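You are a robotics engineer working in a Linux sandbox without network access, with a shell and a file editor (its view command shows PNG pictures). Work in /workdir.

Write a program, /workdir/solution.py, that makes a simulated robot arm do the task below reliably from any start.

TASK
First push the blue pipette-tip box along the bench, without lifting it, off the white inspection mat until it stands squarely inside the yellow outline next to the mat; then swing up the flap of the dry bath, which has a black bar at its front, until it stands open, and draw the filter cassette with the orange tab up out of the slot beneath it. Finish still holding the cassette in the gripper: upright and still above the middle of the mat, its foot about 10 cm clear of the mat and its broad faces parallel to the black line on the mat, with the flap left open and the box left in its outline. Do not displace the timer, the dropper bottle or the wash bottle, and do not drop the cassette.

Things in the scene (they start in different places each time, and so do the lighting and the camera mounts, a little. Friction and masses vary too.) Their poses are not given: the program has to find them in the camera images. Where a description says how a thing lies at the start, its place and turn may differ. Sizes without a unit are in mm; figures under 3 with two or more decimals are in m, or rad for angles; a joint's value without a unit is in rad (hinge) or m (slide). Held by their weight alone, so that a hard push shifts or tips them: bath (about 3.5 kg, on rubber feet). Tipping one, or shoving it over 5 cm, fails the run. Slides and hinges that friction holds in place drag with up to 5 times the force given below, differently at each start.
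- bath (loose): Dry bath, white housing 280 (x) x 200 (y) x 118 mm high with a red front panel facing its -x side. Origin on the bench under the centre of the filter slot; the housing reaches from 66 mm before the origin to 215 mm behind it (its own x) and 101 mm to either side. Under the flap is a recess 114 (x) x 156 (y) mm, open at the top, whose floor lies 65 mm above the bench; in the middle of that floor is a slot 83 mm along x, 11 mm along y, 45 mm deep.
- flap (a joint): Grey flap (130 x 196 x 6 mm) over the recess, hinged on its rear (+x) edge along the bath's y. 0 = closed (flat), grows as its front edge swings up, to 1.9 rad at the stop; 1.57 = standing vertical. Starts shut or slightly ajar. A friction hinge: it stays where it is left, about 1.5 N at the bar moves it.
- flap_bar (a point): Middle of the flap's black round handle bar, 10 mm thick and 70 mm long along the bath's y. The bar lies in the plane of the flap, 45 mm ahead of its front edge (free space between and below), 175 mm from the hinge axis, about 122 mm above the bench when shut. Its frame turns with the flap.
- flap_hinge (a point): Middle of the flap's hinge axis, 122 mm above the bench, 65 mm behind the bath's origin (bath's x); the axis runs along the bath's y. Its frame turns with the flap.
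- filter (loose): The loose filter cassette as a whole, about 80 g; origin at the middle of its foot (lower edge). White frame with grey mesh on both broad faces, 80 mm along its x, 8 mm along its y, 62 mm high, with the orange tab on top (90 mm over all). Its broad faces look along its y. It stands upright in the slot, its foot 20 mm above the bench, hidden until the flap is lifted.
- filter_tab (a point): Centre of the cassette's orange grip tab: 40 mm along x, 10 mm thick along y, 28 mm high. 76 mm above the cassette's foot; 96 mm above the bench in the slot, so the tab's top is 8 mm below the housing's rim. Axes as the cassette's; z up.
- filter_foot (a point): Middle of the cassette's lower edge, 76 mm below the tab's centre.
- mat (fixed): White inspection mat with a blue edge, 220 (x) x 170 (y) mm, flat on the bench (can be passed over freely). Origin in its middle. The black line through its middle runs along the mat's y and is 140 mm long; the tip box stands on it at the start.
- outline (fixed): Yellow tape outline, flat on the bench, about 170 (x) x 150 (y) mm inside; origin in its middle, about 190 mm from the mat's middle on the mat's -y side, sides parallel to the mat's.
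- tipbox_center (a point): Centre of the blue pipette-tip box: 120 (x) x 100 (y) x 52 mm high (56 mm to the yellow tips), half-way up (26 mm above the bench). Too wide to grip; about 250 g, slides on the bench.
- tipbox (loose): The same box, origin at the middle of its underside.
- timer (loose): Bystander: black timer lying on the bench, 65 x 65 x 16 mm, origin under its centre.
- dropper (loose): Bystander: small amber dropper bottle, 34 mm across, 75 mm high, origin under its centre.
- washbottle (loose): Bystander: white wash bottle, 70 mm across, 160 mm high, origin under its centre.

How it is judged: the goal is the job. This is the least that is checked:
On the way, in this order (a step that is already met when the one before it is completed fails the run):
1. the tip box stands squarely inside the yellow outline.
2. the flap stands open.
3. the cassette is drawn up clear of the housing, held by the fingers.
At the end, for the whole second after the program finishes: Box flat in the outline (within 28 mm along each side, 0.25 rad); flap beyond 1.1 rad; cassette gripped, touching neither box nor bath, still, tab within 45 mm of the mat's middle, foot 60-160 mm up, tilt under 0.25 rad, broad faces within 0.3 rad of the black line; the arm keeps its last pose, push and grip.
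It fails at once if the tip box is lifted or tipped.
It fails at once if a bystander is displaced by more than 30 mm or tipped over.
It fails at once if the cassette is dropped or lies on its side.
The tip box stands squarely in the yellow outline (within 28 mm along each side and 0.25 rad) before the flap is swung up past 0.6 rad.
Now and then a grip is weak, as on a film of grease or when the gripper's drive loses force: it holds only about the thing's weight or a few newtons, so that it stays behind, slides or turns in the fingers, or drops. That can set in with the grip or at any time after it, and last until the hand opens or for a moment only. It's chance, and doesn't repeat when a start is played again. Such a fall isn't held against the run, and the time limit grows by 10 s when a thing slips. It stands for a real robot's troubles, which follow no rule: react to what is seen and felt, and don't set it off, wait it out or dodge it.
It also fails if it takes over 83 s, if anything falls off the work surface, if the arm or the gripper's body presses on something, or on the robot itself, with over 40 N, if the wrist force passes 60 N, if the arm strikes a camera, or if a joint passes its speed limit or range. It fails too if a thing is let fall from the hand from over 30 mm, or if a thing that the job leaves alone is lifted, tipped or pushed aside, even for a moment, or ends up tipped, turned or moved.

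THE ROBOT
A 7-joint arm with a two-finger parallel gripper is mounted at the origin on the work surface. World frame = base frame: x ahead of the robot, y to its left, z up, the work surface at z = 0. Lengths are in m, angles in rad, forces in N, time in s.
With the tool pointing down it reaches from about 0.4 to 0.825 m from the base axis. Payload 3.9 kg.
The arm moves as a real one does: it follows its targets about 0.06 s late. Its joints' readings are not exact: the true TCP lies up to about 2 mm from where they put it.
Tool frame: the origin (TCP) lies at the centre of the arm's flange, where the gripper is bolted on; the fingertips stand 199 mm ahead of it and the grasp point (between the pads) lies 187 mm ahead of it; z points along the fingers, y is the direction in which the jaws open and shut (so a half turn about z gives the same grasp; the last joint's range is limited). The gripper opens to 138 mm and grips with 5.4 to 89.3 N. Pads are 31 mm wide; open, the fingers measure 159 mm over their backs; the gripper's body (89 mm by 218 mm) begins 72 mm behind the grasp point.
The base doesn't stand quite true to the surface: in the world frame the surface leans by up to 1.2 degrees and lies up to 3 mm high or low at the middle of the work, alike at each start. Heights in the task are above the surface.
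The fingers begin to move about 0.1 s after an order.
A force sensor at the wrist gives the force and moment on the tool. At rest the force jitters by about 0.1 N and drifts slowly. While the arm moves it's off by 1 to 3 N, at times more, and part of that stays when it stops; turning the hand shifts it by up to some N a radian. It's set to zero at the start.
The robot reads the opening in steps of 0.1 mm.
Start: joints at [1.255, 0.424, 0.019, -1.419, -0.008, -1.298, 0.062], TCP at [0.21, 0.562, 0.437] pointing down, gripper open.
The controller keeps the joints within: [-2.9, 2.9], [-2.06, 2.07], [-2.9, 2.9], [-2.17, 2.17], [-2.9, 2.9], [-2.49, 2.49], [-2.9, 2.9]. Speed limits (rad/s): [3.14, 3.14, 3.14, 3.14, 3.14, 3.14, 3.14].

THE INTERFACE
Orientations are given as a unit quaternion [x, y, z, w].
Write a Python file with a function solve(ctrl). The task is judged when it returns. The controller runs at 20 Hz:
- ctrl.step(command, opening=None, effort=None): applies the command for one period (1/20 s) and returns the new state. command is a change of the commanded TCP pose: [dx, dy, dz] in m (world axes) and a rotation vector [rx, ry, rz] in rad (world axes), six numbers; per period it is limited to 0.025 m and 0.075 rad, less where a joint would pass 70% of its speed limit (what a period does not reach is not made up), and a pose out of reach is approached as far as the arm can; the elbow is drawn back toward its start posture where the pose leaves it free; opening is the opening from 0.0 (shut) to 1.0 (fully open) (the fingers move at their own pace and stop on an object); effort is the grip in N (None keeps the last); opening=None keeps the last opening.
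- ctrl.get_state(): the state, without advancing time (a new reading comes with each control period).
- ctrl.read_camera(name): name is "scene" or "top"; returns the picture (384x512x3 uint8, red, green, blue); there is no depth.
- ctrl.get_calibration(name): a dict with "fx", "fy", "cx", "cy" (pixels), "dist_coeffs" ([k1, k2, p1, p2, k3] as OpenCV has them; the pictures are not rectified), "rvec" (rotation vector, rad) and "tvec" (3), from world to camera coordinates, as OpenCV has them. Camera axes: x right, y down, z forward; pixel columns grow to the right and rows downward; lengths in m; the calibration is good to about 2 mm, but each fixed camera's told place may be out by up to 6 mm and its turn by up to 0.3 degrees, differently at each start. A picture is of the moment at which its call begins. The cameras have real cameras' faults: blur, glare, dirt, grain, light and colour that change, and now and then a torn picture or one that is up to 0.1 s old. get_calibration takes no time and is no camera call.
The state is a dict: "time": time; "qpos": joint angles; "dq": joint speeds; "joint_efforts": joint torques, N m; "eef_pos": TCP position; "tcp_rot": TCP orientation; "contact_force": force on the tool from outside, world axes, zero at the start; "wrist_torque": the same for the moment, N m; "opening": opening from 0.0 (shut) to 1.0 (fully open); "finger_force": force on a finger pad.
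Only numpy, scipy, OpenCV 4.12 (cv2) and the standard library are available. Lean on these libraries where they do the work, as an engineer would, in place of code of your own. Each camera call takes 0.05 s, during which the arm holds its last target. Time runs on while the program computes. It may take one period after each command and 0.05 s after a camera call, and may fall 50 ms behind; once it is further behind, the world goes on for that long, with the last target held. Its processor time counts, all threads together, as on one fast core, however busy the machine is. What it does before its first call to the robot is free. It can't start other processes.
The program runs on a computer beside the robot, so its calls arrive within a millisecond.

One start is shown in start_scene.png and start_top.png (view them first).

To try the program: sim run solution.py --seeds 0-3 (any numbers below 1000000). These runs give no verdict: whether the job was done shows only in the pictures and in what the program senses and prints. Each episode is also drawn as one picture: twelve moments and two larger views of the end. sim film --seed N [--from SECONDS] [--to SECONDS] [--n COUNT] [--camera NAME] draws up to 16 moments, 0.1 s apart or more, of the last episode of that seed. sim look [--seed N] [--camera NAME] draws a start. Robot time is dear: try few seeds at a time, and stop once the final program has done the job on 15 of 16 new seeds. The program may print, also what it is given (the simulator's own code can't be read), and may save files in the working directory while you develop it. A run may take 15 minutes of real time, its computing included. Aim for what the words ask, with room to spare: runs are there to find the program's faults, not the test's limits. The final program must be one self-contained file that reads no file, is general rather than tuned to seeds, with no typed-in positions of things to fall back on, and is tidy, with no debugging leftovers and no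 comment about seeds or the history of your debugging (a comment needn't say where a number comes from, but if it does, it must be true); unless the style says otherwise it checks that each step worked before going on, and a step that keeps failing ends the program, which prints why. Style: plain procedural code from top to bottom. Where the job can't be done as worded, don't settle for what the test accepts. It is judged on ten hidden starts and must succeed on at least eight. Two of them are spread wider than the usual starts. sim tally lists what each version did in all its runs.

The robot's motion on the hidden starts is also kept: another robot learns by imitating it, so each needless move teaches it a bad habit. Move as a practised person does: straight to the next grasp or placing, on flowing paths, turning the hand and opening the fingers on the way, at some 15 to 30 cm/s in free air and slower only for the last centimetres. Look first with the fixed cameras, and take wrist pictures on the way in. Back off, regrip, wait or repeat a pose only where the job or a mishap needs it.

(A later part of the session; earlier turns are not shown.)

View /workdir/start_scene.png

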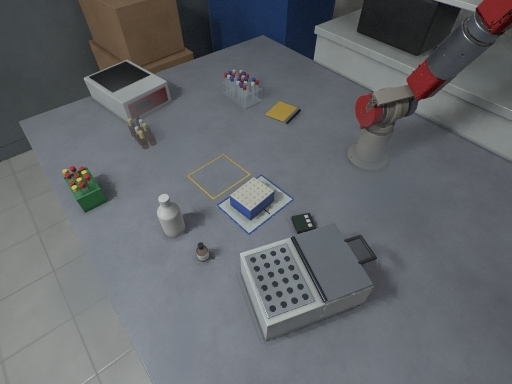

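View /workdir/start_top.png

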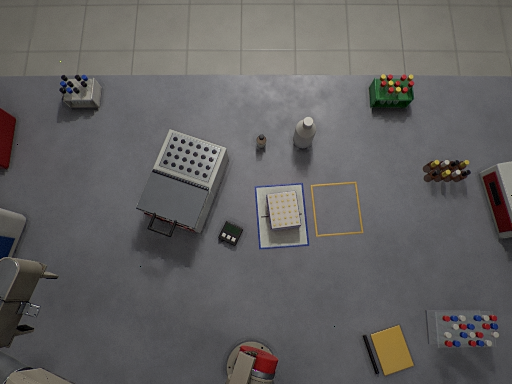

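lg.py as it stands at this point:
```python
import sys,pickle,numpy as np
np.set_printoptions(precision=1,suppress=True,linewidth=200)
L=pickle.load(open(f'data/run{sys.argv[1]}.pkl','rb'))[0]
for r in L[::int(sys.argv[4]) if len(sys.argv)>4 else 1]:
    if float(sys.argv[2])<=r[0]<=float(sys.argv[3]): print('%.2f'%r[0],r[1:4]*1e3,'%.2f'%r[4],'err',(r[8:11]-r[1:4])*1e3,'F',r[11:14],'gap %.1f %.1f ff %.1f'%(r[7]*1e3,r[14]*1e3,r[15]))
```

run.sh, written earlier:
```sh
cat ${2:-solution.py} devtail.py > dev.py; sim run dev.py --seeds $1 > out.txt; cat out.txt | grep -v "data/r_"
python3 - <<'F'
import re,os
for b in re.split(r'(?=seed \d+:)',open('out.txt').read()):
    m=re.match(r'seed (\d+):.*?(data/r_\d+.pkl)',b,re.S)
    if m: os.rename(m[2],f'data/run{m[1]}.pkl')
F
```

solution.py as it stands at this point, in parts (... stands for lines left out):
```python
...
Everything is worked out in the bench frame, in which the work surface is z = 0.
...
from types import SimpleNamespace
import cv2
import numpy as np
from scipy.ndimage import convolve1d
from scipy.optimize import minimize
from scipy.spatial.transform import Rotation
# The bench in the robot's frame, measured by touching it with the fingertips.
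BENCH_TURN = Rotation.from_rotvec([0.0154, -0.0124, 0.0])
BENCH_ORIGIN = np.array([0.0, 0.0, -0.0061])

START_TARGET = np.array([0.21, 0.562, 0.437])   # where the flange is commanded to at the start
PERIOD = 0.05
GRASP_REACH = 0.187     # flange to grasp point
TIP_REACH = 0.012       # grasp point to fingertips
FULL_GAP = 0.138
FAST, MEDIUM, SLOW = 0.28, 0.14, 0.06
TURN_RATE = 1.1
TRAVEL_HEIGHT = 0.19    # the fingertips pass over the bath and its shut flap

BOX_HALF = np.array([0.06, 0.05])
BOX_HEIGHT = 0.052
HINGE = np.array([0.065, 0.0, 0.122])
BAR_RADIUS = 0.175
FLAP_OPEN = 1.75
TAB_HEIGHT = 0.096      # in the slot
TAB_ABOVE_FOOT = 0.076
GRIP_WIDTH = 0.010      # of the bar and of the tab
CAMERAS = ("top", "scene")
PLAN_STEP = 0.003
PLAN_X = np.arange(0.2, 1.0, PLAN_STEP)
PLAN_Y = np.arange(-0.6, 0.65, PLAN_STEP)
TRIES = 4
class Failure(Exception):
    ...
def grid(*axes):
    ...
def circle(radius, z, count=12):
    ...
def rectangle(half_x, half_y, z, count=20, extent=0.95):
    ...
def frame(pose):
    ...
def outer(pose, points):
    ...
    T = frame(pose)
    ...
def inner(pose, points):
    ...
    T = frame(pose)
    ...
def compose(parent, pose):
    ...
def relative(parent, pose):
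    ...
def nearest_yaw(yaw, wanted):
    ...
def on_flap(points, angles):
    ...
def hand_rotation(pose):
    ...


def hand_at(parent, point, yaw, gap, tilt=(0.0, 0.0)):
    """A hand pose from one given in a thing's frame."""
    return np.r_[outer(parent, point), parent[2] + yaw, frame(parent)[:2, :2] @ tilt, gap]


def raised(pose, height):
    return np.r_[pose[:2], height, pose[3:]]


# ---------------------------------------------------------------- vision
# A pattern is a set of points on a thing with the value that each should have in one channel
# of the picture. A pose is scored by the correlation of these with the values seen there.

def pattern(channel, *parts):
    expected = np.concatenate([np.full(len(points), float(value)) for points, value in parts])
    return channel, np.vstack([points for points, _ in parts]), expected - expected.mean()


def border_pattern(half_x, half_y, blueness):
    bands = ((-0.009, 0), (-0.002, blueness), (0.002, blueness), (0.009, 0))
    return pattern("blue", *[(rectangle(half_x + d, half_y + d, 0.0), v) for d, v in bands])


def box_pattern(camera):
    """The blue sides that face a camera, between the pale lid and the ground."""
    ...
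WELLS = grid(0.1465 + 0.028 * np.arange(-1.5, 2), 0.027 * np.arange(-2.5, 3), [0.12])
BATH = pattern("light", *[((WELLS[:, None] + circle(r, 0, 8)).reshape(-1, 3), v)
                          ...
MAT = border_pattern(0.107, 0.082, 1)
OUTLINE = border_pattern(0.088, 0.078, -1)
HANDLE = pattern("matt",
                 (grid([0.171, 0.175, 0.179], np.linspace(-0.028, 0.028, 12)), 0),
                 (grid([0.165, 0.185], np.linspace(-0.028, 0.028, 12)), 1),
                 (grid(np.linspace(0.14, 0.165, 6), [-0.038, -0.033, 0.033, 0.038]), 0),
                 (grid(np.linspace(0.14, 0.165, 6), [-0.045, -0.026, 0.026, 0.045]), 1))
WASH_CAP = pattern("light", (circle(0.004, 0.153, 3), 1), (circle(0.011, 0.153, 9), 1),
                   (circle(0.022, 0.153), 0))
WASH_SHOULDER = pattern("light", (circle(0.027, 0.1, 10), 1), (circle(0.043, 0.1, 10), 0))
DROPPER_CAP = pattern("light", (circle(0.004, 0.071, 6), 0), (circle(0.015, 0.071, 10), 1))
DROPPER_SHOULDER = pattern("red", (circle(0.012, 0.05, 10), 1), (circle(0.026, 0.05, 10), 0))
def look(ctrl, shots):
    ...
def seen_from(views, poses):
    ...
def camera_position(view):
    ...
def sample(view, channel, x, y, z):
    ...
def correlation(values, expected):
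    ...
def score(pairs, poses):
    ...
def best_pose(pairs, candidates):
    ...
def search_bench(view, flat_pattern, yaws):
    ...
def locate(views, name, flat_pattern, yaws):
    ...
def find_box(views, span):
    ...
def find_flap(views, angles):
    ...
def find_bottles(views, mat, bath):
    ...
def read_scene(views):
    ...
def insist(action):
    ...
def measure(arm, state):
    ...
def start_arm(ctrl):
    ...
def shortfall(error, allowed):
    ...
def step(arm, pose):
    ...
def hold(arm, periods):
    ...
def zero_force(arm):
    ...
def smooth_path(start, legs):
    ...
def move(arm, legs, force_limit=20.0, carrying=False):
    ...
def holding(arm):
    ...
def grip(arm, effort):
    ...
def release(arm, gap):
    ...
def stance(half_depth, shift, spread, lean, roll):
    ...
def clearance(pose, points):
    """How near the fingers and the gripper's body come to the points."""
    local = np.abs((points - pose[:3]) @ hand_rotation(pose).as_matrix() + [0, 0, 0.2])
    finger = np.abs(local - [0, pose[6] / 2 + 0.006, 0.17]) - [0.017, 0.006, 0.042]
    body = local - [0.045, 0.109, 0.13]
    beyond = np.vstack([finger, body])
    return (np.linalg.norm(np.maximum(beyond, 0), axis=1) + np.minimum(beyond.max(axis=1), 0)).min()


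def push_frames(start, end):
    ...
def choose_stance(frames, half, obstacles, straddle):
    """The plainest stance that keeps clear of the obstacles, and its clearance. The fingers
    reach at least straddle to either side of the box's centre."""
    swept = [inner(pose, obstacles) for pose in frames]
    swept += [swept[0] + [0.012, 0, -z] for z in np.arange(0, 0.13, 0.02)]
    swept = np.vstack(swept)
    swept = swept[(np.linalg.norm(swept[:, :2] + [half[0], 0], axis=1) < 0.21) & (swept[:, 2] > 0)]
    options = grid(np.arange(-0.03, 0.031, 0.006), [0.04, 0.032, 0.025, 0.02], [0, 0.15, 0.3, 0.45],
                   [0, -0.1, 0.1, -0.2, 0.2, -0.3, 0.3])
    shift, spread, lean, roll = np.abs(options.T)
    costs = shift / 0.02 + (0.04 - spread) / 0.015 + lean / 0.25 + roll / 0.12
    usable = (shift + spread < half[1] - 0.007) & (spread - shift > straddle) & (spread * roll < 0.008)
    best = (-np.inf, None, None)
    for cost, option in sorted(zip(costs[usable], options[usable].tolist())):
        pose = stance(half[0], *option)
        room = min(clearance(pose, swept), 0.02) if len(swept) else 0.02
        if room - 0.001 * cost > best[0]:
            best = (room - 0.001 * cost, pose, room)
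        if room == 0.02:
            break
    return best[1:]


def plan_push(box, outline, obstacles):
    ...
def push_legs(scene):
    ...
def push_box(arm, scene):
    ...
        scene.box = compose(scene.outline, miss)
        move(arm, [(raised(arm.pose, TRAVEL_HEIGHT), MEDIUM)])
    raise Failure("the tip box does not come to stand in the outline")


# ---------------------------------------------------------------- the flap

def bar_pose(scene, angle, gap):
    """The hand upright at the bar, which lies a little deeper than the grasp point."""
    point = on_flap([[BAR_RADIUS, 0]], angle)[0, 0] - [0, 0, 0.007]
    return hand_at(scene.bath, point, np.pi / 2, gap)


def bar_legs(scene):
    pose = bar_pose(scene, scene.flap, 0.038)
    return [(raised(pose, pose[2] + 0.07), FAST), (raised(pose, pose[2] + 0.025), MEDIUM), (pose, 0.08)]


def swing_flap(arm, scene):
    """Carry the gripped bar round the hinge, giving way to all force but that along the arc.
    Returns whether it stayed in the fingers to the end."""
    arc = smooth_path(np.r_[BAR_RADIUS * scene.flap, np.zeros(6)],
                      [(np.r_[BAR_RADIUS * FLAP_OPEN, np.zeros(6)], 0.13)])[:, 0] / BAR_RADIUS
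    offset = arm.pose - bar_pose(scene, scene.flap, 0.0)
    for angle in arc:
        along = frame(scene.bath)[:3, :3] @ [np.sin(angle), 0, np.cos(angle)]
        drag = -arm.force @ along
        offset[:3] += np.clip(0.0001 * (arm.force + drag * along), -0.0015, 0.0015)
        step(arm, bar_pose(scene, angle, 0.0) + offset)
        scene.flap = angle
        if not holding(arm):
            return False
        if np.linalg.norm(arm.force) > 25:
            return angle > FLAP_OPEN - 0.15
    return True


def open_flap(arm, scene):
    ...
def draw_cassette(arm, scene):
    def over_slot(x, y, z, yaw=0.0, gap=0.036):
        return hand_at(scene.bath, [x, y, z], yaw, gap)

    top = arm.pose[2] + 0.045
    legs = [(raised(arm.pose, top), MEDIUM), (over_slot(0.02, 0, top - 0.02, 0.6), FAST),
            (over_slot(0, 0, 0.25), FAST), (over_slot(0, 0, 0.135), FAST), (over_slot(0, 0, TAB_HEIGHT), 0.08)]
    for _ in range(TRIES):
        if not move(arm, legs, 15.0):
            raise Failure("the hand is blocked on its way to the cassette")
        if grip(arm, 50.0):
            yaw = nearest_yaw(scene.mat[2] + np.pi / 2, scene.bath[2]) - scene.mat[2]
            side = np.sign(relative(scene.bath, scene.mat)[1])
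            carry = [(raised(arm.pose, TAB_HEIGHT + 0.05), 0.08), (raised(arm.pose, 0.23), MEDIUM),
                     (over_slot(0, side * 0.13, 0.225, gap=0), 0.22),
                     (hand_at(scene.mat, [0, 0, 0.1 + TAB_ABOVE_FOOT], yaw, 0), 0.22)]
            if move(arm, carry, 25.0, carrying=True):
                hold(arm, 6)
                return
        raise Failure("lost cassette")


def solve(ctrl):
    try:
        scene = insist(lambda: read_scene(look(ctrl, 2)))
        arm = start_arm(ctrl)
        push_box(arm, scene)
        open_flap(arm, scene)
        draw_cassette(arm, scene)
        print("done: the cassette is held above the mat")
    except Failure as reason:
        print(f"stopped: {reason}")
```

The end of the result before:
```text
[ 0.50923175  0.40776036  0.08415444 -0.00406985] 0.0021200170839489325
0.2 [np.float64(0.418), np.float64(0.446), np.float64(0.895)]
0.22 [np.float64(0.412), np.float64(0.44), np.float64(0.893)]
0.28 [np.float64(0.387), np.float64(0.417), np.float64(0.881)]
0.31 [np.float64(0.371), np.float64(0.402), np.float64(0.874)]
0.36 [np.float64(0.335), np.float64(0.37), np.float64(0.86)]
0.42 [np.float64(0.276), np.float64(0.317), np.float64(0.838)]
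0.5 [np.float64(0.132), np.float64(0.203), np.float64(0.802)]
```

```bash
cd /workdir; python3 - <<'E'
s=open('solution.py').read()
s=s.replace('''def raised(pose, height):
    return np.r_[pose[:2], height, pose[3:]]
''','''def raised(pose, height):
    return np.r_[pose[:2], height, pose[3:]]


def backed(pose, distance):
    """A hand pose drawn back along its fingers."""
    return np.r_[pose[:3] - hand_rotation(pose).apply([0, 0, distance]), pose[3:]]


def reach_margin(pose):
    """How far the wrist is from folding the elbow to its limit or stretching it out."""
    wrist = BENCH_TURN.apply(backed(pose, WRIST_REACH)[:3]) + BENCH_ORIGIN
    span = np.linalg.norm(wrist - SHOULDER)
    return min(span - ARM_SPAN[0], ARM_SPAN[1] - span)
''')
s=s.replace('''TIP_REACH = ''','''WRIST_REACH = 0.327     # wrist axis to grasp point
SHOULDER = np.array([0.0, 0.0, 0.224])
ARM_SPAN = (0.435, 0.9)  # shoulder to wrist, folded and stretched
TIP_REACH = ''')
s=s.replace('''        room = min(clearance(pose, swept), 0.02) if len(swept) else 0.02
''','''        room = min(0.02, clearance(pose, swept),
                   *[reach_margin(hand_at(f, pose[:3], 0, 0, pose[4:6])) for f in frames[[0, -1]]])
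''').replace("beyond.max(axis=1), 0)).min()","beyond.max(axis=1), 0)).min(initial=1.0)")
s=s.replace('''The plainest stance that keeps clear of the obstacles, and its clearance. The fingers
    reach at least''','''The plainest stance that is within reach and clear of the obstacles, and its room to spare.
    The fingers stand at least''')
a=s.index('def bar_pose');b=s.index('def swing_flap')
s=s[:a]+'''def bar_pose(scene, angle, gap, lean=None):
    """The hand across the bar, which lies a little deeper in the fingers than the grasp point."""
    tilt = (0.0, scene.lean if lean is None else lean)
    return backed(hand_at(scene.bath, on_flap([[BAR_RADIUS, 0]], angle)[0, 0], np.pi / 2, gap, tilt), -0.007)


def choose_lean(scene):
    """The hand stays upright at the bar unless an end of the swing is then out of easy reach."""
    def margin(lean):
        ends = bar_pose(scene, scene.flap, 0, lean), backed(bar_pose(scene, FLAP_OPEN, 0, lean), 0.045)
        return min(0.02, *map(reach_margin, ends))
    return max([0.0, -0.1, 0.1, -0.2, 0.2, -0.3, 0.3], key=margin)


def bar_legs(scene):
    pose = bar_pose(scene, scene.flap, 0.038)
    return [(backed(pose, 0.07), FAST), (backed(pose, 0.025), MEDIUM), (pose, 0.08)]


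'''+s[b:]
s=s.replace("        arm = start_arm(ctrl)\n","        scene.lean = choose_lean(scene)\n        arm = start_arm(ctrl)\n")
s=s.replace("legs = [(raised(arm.pose, top), MEDIUM)","legs = [(backed(arm.pose, 0.045), MEDIUM)")
open('solution.py','w').write(s)
E
bash run.sh 13,14,5,18,16 || true
```

```text
seed 13: ran (23.82 s, 0.97 s of it while the program computed)
  peaks (forces smoothed over 0.04 s; joint_speed as a share of its limit): {'wrist_N': 7.68, 'joint_speed': 0.37}
  printed:
      [move 1.17-11.12 -> True Fmax 5.5 moved [ 304.1 -217.3 -107.1] gap 38.0 ff 0.0]
    box 1, 8 mm and 0.03 rad from the outline's middle
      [grip 11.22-11.87 -> True Fmax 3.0 moved [-0.3  0.2  0. ] gap 9.5 ff 22.0]
      [swing_flap 11.87-14.47 -> True Fmax 7.8 moved [ 171.5 -111.5  153.1] gap 9.5 ff 22.0]
      [move 14.67-17.72 -> True Fmax 2.5 moved [ -80.1   52.9 -195. ] gap 36.0 ff 0.0]
      [grip 17.72-18.47 -> True Fmax 6.3 moved [-0.6 -0.9  0. ] gap 9.8 ff 50.0]
      [move 18.47-22.12 -> True Fmax 4.9 moved [  44.6 -390.3   79.9] gap 9.8 ff 50.0]
    done: the cassette is held above the mat
      q range [-0.31  0.29 -0.22 -1.72 -0.05 -1.64 -1.75] [ 1.25  0.7   0.1  -0.83  0.15 -0.6   1.53]
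seed 14: ran (21.46 s, 0.61 s of it while the program computed)
  peaks (forces smoothed over 0.04 s; joint_speed as a share of its limit): {'wrist_N': 7.71, 'joint_speed': 0.39}
  printed:
      [move 0.81-9.01 -> True Fmax 5.8 moved [ 190.4 -446.6 -120.1] gap 38.0 ff 0.0]
    box 2, 10 mm and -0.02 rad from the outline's middle
      [grip 9.11-9.71 -> True Fmax 2.7 moved [0. 0. 0.] gap 8.7 ff 21.2]
      [swing_flap 9.71-12.41 -> True Fmax 8.0 moved [194.7  83.9 156.6] gap 8.7 ff 22.3]
      [move 12.61-15.66 -> True Fmax 2.4 moved [ -93.5  -41.3 -185.5] gap 36.0 ff 0.0]
      [grip 15.66-16.41 -> True Fmax 3.6 moved [ 0.3 -0.7  0. ] gap 9.8 ff 50.0]
      [move 16.41-19.76 -> True Fmax 7.7 moved [  81.7 -214.5   79.9] gap 9.8 ff 50.0]
    done: the cassette is held above the mat
      q range [-0.47  0.11 -0.19 -2.09 -0.03 -1.53 -2.07] [ 1.25  0.88  0.17 -1.21  0.42 -0.83  0.06]
seed 5: ran (21.56 s, 0.51 s of it while the program computed)
  peaks (forces smoothed over 0.04 s; joint_speed as a share of its limit): {'wrist_N': 6.74, 'joint_speed': 0.49}
  printed:
      [move 0.71-8.51 -> True Fmax 4.7 moved [ 189.8 -428.5 -129.8] gap 38.0 ff 0.0]
    box 1, -0 mm and 0.04 rad from the outline's middle
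      [grip 8.61-9.36 -> True Fmax 4.4 moved [1.  0.1 0. ] gap 9.4 ff 22.0]
      [swing_flap 9.36-12.16 -> True Fmax 7.1 moved [211.6  15.9 166.3] gap 8.7 ff 22.2]
      [move 12.36-15.41 -> True Fmax 2.3 moved [-102.    -7.4 -185.6] gap 36.0 ff 0.0]
      [grip 15.41-16.26 -> True Fmax 3.5 moved [-0.1  1.2  0. ] gap 9.8 ff 50.0]
      [move 16.26-19.86 -> True Fmax 4.0 moved [ -58.6 -224.1   79.9] gap 9.8 ff 50.0]
    done: the cassette is held above the mat
      q range [-0.52  0.07 -0.41 -2.08 -0.01 -1.47 -2.58] [ 1.25  0.62  0.09 -1.21  0.82 -0.81  0.21]
seed 18: ran (22.59 s, 0.39 s of it while the program computed)
  peaks (forces smoothed over 0.04 s; joint_speed as a share of its limit): {'wrist_N': 9.45, 'joint_speed': 0.41}
  printed:
      [move 0.59-9.64 -> True Fmax 4.7 moved [ 208.  -298.9 -119.3] gap 38.0 ff 0.0]
    box 2, 10 mm and -0.00 rad from the outline's middle
      [grip 9.74-10.44 -> True Fmax 4.2 moved [-0.1  0.1  0. ] gap 9.3 ff 22.0]
      [swing_flap 10.44-13.14 -> True Fmax 10.0 moved [ 152.5 -147.8  155.1] gap 8.7 ff 22.1]
      [move 13.34-16.39 -> True Fmax 3.1 moved [ -73.5   71.7 -184.8] gap 36.0 ff 0.0]
      [grip 16.39-17.24 -> True Fmax 7.7 moved [-1. -1.  0.] gap 9.8 ff 49.8]
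      [move 17.24-20.89 -> True Fmax 5.7 moved [-134.7 -398.8   79.9] gap 9.8 ff 49.8]
    done: the cassette is held above the mat
      q range [-0.49  0.01 -0.58 -2.04 -0.01 -1.43 -2.57] [ 1.25  0.64  0.03 -1.35  0.42 -0.86  1.14]
seed 16: ran (22.43 s, 0.48 s of it while the program computed)
  peaks (forces smoothed over 0.04 s; joint_speed as a share of its limit): {'wrist_N': 7.38, 'joint_speed': 0.41}
  printed:
      [move 0.68-9.68 -> True Fmax 4.3 moved [ 131.9 -297.4 -129.8] gap 38.0 ff 0.0]
    box -0, 6 mm and 0.02 rad from the outline's middle
      [grip 9.78-10.38 -> True Fmax 2.4 moved [0. 0. 0.] gap 9.3 ff 22.0]
      [swing_flap 10.38-13.18 -> True Fmax 8.5 moved [210.5  33.3 166.8] gap 8.7 ff 22.1]
      [move 13.38-16.43 -> True Fmax 2.7 moved [-102.   -16.2 -186.1] gap 36.0 ff 0.0]
      [grip 16.43-17.03 -> True Fmax 3.7 moved [0. 0. 0.] gap 9.8 ff 50.0]
      [move 17.03-20.73 -> True Fmax 3.9 moved [ 182.7 -403.2   79.9] gap 9.8 ff 50.0]
    done: the cassette is held above the mat
      q range [-0.29  0.13 -0.23 -2.06 -0.03 -1.47 -1.89] [ 1.25  0.62  0.12 -1.22  0.17 -0.57  0.42]
seed 5 drawn, picture: /workdir/pics/film_36_5.png
seed 13 drawn, picture: /workdir/pics/film_36_13.png
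seed 14 drawn, picture: /workdir/pics/film_36_14.png
seed 16 drawn, picture: /workdir/pics/film_36_16.png
seed 18 drawn, picture: /workdir/pics/film_36_18.png
5 run
```

```bash
cd /workdir; cat > cmp.py <<'E'
import sys,pickle,numpy as np,cv2,solution as S
# before / after views: start (both cameras) against the look at the bar, plus the end picture
rows=[]
for s in sys.argv[1:]:
    L,P,end,SC=pickle.load(open(f'data/run{s}.pkl','rb'))
    top=[p[2] for p in P if p[1]=='top'];sc=[p[2] for p in P if p[1]=='scene']
    def mix(a,b):
        a,b=[cv2.GaussianBlur(x.mean(2),(0,0),.6) for x in(a,b)];b=b*np.median(a)/np.median(b);k=120/np.median(a)
        return (np.dstack([a,b,b])*k).clip(0,255).astype(np.uint8)
    r=np.hstack([mix(top[0],end['top'][0])[90:290,110:410],mix(sc[0],end['scene'][0])[110:310,120:420],end['scene'][0][110:310,120:420]])
    r=cv2.resize(r,None,fx=2,fy=2,interpolation=cv2.INTER_CUBIC);cv2.putText(r,s,(5,25),0,1,(255,255,0),2);rows.append(r)
cv2.imwrite('z1.png',np.vstack(rows)[...,::-1])
E
python3 cmp.py 13 14 5 18 16; python3 lg.py 18 16.2 18.4; python3 lg.py 18 20.6 22;  python3 lg.py 18 3.2 6.8 3; sim film --seed 13 --from 3.4 --to 7.2 --n 12 --camera scene
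```

View /workdir/z1.png

```text
16.24 [500.1 190.7  97.3] -0.77 err [0.8 0.3 3. ] F [ 0.9 -0.3 -0.9] gap 36.0 36.0 ff 0.0
16.29 [500.1 190.7  96.4] -0.77 err [0.5 0.3 1.9] F [ 1.1 -0.2 -1. ] gap 36.0 36.0 ff 0.0
16.34 [500.1 190.7  96.1] -0.77 err [0.3 0.4 1.1] F [ 0.7 -0.3 -0.6] gap 36.0 36.0 ff 0.0
16.39 [500.1 190.7  96. ] -0.77 err [0.2 0.6 0.6] F [ 0.4 -0.2 -0.4] gap 36.0 36.0 ff 0.0
16.44 [500.1 190.7  96. ] -0.77 err [0.1 0.8 0.4] F [ 0.3 -0.  -0.1] gap 36.0 36.0 ff 0.0
16.49 [500.1 190.7  96. ] -0.77 err [0.1 0.7 0.2] F [ 0.7 -0.2 -0.3] gap 36.0 36.0 ff 0.0
16.54 [500.1 190.7  96. ] -0.77 err [ 0.   0.5 -0. ] F [ 0.1 -0.3 -0.1] gap 31.0 36.0 ff 0.0
16.59 [500.1 190.7  96. ] -0.77 err [ 0.   0.3 -0.3] F [ 0.1 -0.4 -0. ] gap 26.0 36.0 ff 0.0
16.64 [500.1 190.7  96. ] -0.77 err [-0.   0.2 -0.5] F [ 0.  -0.3  0.1] gap 21.0 32.9 ff 0.0
16.69 [500.1 190.7  96. ] -0.77 err [-0.1  0.1 -0.7] F [ 0.1 -0.2 -0. ] gap 16.0 28.6 ff 0.0
16.74 [500.1 190.7  96. ] -0.77 err [-0.1  0.  -0.9] F [ 0.1 -0.3 -0.2] gap 11.0 23.9 ff 0.0
16.79 [500.1 190.7  96. ] -0.77 err [-0.2 -0.  -1. ] F [-0.  -0.2 -0.1] gap 6.0 19.0 ff 0.0
16.84 [500.1 190.7  96. ] -0.77 err [-0.2 -0.1 -1.2] F [ 0.2 -0.2 -0.3] gap 1.0 14.0 ff 0.0
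16.89 [500.1 190.7  96. ] -0.77 err [-0.9 -0.9 -1.4] F [-2.2 -2.   4.2] gap 0.0 10.5 ff 7.9
16.94 [499.9 190.4  96. ] -0.77 err [-0.6 -1.  -1.5] F [-3.2 -0.9  6.9] gap 0.0 10.3 ff 8.0
16.99 [499.6 190.2  96. ] -0.77 err [-0.4 -0.8 -1.5] F [-2.4 -0.8  6.3] gap 0.0 10.2 ff 7.9
17.04 [499.4 190.   96. ] -0.77 err [-0.3 -0.7 -1.5] F [-1.7 -0.9  5.8] gap 0.0 10.2 ff 7.9
17.09 [499.3 189.8  96. ] -0.77 err [-0.3 -0.8 -1.5] F [-1.4 -0.9  5.8] gap 0.0 10.2 ff 7.9
17.14 [499.1 189.7  96. ] -0.77 err [-0.2 -0.6 -1.5] F [-1.2 -0.6  5.6] gap 0.0 10.2 ff 7.9
17.19 [499.1 189.7  96. ] -0.77 err [-0.3 -0.8 -1.5] F [-1.5 -0.7  5.6] gap 0.0 9.8 ff 49.8
17.24 [499.1 189.7  96. ] -0.77 err [-0.3 -0.8 -1.5] F [-1.3 -0.7  5.5] gap 0.0 9.8 ff 49.8
17.29 [499.1 189.7  96.1] -0.77 err [-0.3 -0.8 -1.6] F [-1.3 -0.7  5.6] gap 0.0 9.8 ff 49.8
17.34 [499.1 189.7  96.4] -0.77 err [-0.3 -0.8 -1.9] F [-1.2 -0.8  4.7] gap 0.0 9.8 ff 49.8
17.39 [499.1 189.7  97.3] -0.77 err [-0.4 -0.8 -2.8] F [-0.7 -1.   1.2] gap 0.0 9.8 ff 49.8
17.44 [499.1 189.7  98.9] -0.77 err [-0.4 -0.8 -4.1] F [-0.7 -1.  -1.9] gap 0.0 9.8 ff 49.8
17.49 [499.1 189.7 101.3] -0.77 err [-0.4 -0.9 -5.2] F [ 0.5 -0.2 -2.1] gap 0.0 9.8 ff 49.8
17.54 [499.1 189.7 104.4] -0.77 err [-0.6 -0.9 -6.1] F [ 0.3  0.7 -0.4] gap 0.0 9.8 ff 49.8
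17.59 [499.1 189.7 108.1] -0.77 err [-1.  -0.9 -7.1] F [-0.1  0.9 -1. ] gap 0.0 9.8 ff 49.8
17.64 [499.1 189.7 112. ] -0.77 err [-2.4 -1.2 -7.5] F [-0.8 -0.3 -1.5] gap 0.0 9.8 ff 49.8
17.69 [499.1 189.7 116. ] -0.77 err [-2.4 -0.9 -7. ] F [-0.1 -0.5 -0.9] gap 0.0 9.8 ff 49.8
17.74 [499.1 189.7 120. ] -0.77 err [-2.  -0.3 -6.1] F [-0.6  0.8 -0.4] gap 0.0 9.8 ff 49.8
17.79 [499.1 189.7 124. ] -0.77 err [-1.4 -0.1 -5.4] F [-0.   0.4 -0.6] gap 0.0 9.8 ff 49.8
17.84 [499.1 189.7 128. ] -0.77 err [-1.2 -0.2 -4.9] F [-0.4 -0.1 -1.1] gap 0.0 9.8 ff 49.8
17.89 [499.1 189.7 132. ] -0.77 err [-1.1 -0.3 -4.6] F [ 0.3  0.1 -1.1] gap 0.0 9.8 ff 49.8
17.94 [499.1 189.7 136.2] -0.77 err [-1.  -0.3 -4.5] F [ 0.2 -0.1 -1. ] gap 0.0 9.8 ff 49.8
17.99 [499.1 189.7 140.7] -0.77 err [-1.  -0.3 -4.6] F [ 0.4 -0.7 -1.3] gap 0.0 9.8 ff 49.8
18.04 [499.1 189.7 145.6] -0.77 err [-0.9 -0.3 -5. ] F [ 0.5 -0.4 -0.9] gap 0.0 9.8 ff 49.8
18.09 [499.1 189.7 151.1] -0.77 err [-0.6 -0.2 -5.5] F [ 0.7  0.  -0.6] gap 0.0 9.8 ff 49.8
18.14 [499.1 189.7 157.2] -0.77 err [-0.5 -0.1 -6. ] F [0.4 0.2 0.1] gap 0.0 9.8 ff 49.8
18.19 [499.1 189.7 163.7] -0.77 err [-0.4 -0.1 -6.4] F [ 0.6 -0.2 -0.6] gap 0.0 9.8 ff 49.8
18.24 [499.1 189.7 170.5] -0.77 err [-0.2 -0.1 -6.6] F [ 0.  -0.8 -0.3] gap 0.0 9.8 ff 49.8
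18.29 [499.1 189.7 177.5] -0.77 err [-0.1 -0.1 -6.7] F [-0.3 -1.1 -0.4] gap 0.0 9.8 ff 49.8
18.34 [499.1 189.7 184.5] -0.77 err [-0.1 -0.1 -6.6] F [ 0.4 -0.4 -0.8] gap 0.0 9.8 ff 49.8
18.39 [499.1 189.7 191.5] -0.77 err [-0.1 -0.1 -6.6] F [-0.2  0.1 -1.3] gap 0.0 9.8 ff 49.8
20.64 [ 366.2 -196.9  178. ] -1.38 err [-3.2  9.1  1.2] F [ 0.2 -0.5 -2.3] gap 0.0 9.8 ff 49.8
20.69 [ 365.4 -202.7  177. ] -1.40 err [-3.2  5.8  0.8] F [ 0.2  0.  -1.2] gap 0.0 9.8 ff 49.8
20.74 [ 364.8 -206.4  176.4] -1.40 err [-3.8  1.2  0.6] F [ 1.7 -0.7 -0.8] gap 0.0 9.8 ff 49.8
20.79 [ 364.5 -208.3  176.1] -1.41 err [-5.5 -2.8  0.7] F [-1.6 -3.5 -0.6] gap 0.0 9.8 ff 49.8
20.84 [ 364.4 -209.   176. ] -1.41 err [-4.6 -2.9  0.5] F [-0.1 -0.9 -1.2] gap 0.0 9.8 ff 49.8
20.89 [ 364.4 -209.2  176. ] -1.41 err [-3.1 -2.6  0.5] F [ 0.1 -0.5 -0.9] gap 0.0 9.8 ff 49.8
20.94 [ 364.4 -209.2  176. ] -1.41 err [-2.  -1.8  0.6] F [-0.5 -0.3 -0.4] gap 0.0 9.8 ff 49.8
20.99 [ 364.4 -209.2  176. ] -1.41 err [-0.8 -0.6  0.4] F [-0.7 -0.6 -1.3] gap 0.0 9.8 ff 49.8
21.04 [ 364.4 -209.2  176. ] -1.41 err [0.4 0.9 0.3] F [ 0.  -0.5 -1.4] gap 0.0 9.8 ff 49.8
21.09 [ 364.4 -209.2  176. ] -1.41 err [1.5 2.6 0. ] F [ 1.5  1.8 -1.3] gap 0.0 9.8 ff 49.8
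21.14 [ 364.4 -209.2  176. ] -1.41 err [ 1.3  2.3 -0.1] F [ 0.5 -0.3 -1.1] gap 0.0 9.8 ff 49.8
21.19 [ 364.4 -209.2  176. ] -1.41 err [ 1.   1.5 -0.1] F [-0.  -0.7 -0.7] gap 0.0 9.8 ff 49.8
3.34 [ 366.5 -116.1  177.8] 1.57 err [-1.4  6.7  8. ] F [-0.2 -0.3  1.5] gap 70.3 72.7 ff 0.0
3.49 [ 368.3 -124.1  143.3] 1.57 err [ 5.1 -3.  17.2] F [4.  2.  1.6] gap 69.5 70.2 ff 0.0
3.64 [ 368.4 -124.3  104.3] 1.57 err [ 5.6 -2.2 16.4] F [-0.4 -0.1 -0.4] gap 69.5 69.5 ff 0.0
3.79 [ 368.4 -124.3   75.4] 1.57 err [ 6.5  0.4 12. ] F [-0.1 -0.5 -1.5] gap 69.5 69.5 ff 0.0
3.94 [ 368.4 -124.7   55.3] 1.57 err [6.8 0.6 9.3] F [-0.3 -0.1 -0.8] gap 69.5 69.5 ff 0.0
4.09 [ 368.4 -127.7   44.8] 1.57 err [4.2 2.1 4.3] F [ 0.3  0.9 -1. ] gap 69.5 69.5 ff 0.0
4.24 [ 368.5 -134.1   43.3] 1.58 err [1.5 3.  1. ] F [ 0.7 -0.1 -0.6] gap 69.5 69.5 ff 0.0
4.39 [ 369.6 -146.1   43.3] 1.59 err [-3.2  6.7 -0.8] F [-1.5  0.9 -0.6] gap 69.5 69.5 ff 0.0
4.54 [ 371.4 -163.2   43.3] 1.61 err [-2.1  6.9 -0.5] F [ 0.1  0.7 -0.2] gap 69.5 69.5 ff 0.3
4.69 [ 373.4 -181.    43.3] 1.63 err [-1.3  6.1 -0.2] F [ 0.2  0.5 -0.7] gap 69.5 69.5 ff 0.3
4.84 [ 375.4 -198.9   43.3] 1.66 err [-0.9  5.9 -0. ] F [ 0.6  0.9 -0.5] gap 69.5 69.5 ff 0.3
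4.99 [ 377.4 -216.8   43.3] 1.68 err [-0.7  5.9  0.1] F [-0.   1.4 -0.7] gap 69.5 69.5 ff 0.3
5.14 [ 379.4 -234.7   43.3] 1.70 err [-0.7  5.9  0.1] F [-0.4  0.8 -0.7] gap 69.5 69.5 ff 0.3
5.29 [ 381.5 -252.6   43.3] 1.72 err [-0.7  5.9  0.1] F [ 0.   0.8 -1.3] gap 69.5 69.5 ff 0.3
5.44 [ 384.4 -270.3   43.3] 1.73 err [-1.   5.9  0.2] F [-0.7  0.7 -1.1] gap 69.5 69.5 ff 0.3
5.59 [ 387.9 -287.8   43.3] 1.73 err [-1.1  5.7  0.2] F [ 0.1  0.7 -0.4] gap 69.5 69.5 ff 0.3
5.74 [ 390.7 -302.2   43.3] 1.73 err [-0.8  3.8  0.2] F [ 0.2 -0.1 -0.9] gap 69.5 69.5 ff 0.3
5.89 [ 392.4 -310.4   43.3] 1.73 err [-0.5  2.   0.2] F [-0.6  0.6 -0.6] gap 69.5 69.5 ff 0.4
6.04 [ 393.4 -315.3   43.3] 1.73 err [-0.2  1.3  0.2] F [ 0.2  1.2 -0.4] gap 69.5 69.5 ff 0.4
6.19 [ 393.3 -313.9   43.8] 1.73 err [ 0.3 -1.7 -0.8] F [-0.5  0.1 -0.3] gap 69.5 69.5 ff 0.1
6.34 [ 392.5 -308.9   50.7] 1.73 err [ 2.7 -3.4 -5.5] F [-0.   0.3 -1.5] gap 69.5 69.5 ff 0.0
6.49 [ 391.5 -303.8   71.5] 1.73 err [ 1.  -4.  -9.7] F [ 0.2 -0.6 -0.7] gap 69.5 69.5 ff 0.0
6.64 [ 388.8 -291.2  104.5] 1.73 err [  1.1  -7.4 -12.2] F [ 0.5 -1.2 -0.7] gap 69.5 69.5 ff 0.0
6.79 [ 385.3 -273.4  141.6] 1.73 err [  1.8  -8.8 -11.4] F [0.3 0.5 0.1] gap 69.5 69.5 ff 0.0
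picture: /workdir/pics/part_0_13.png
```

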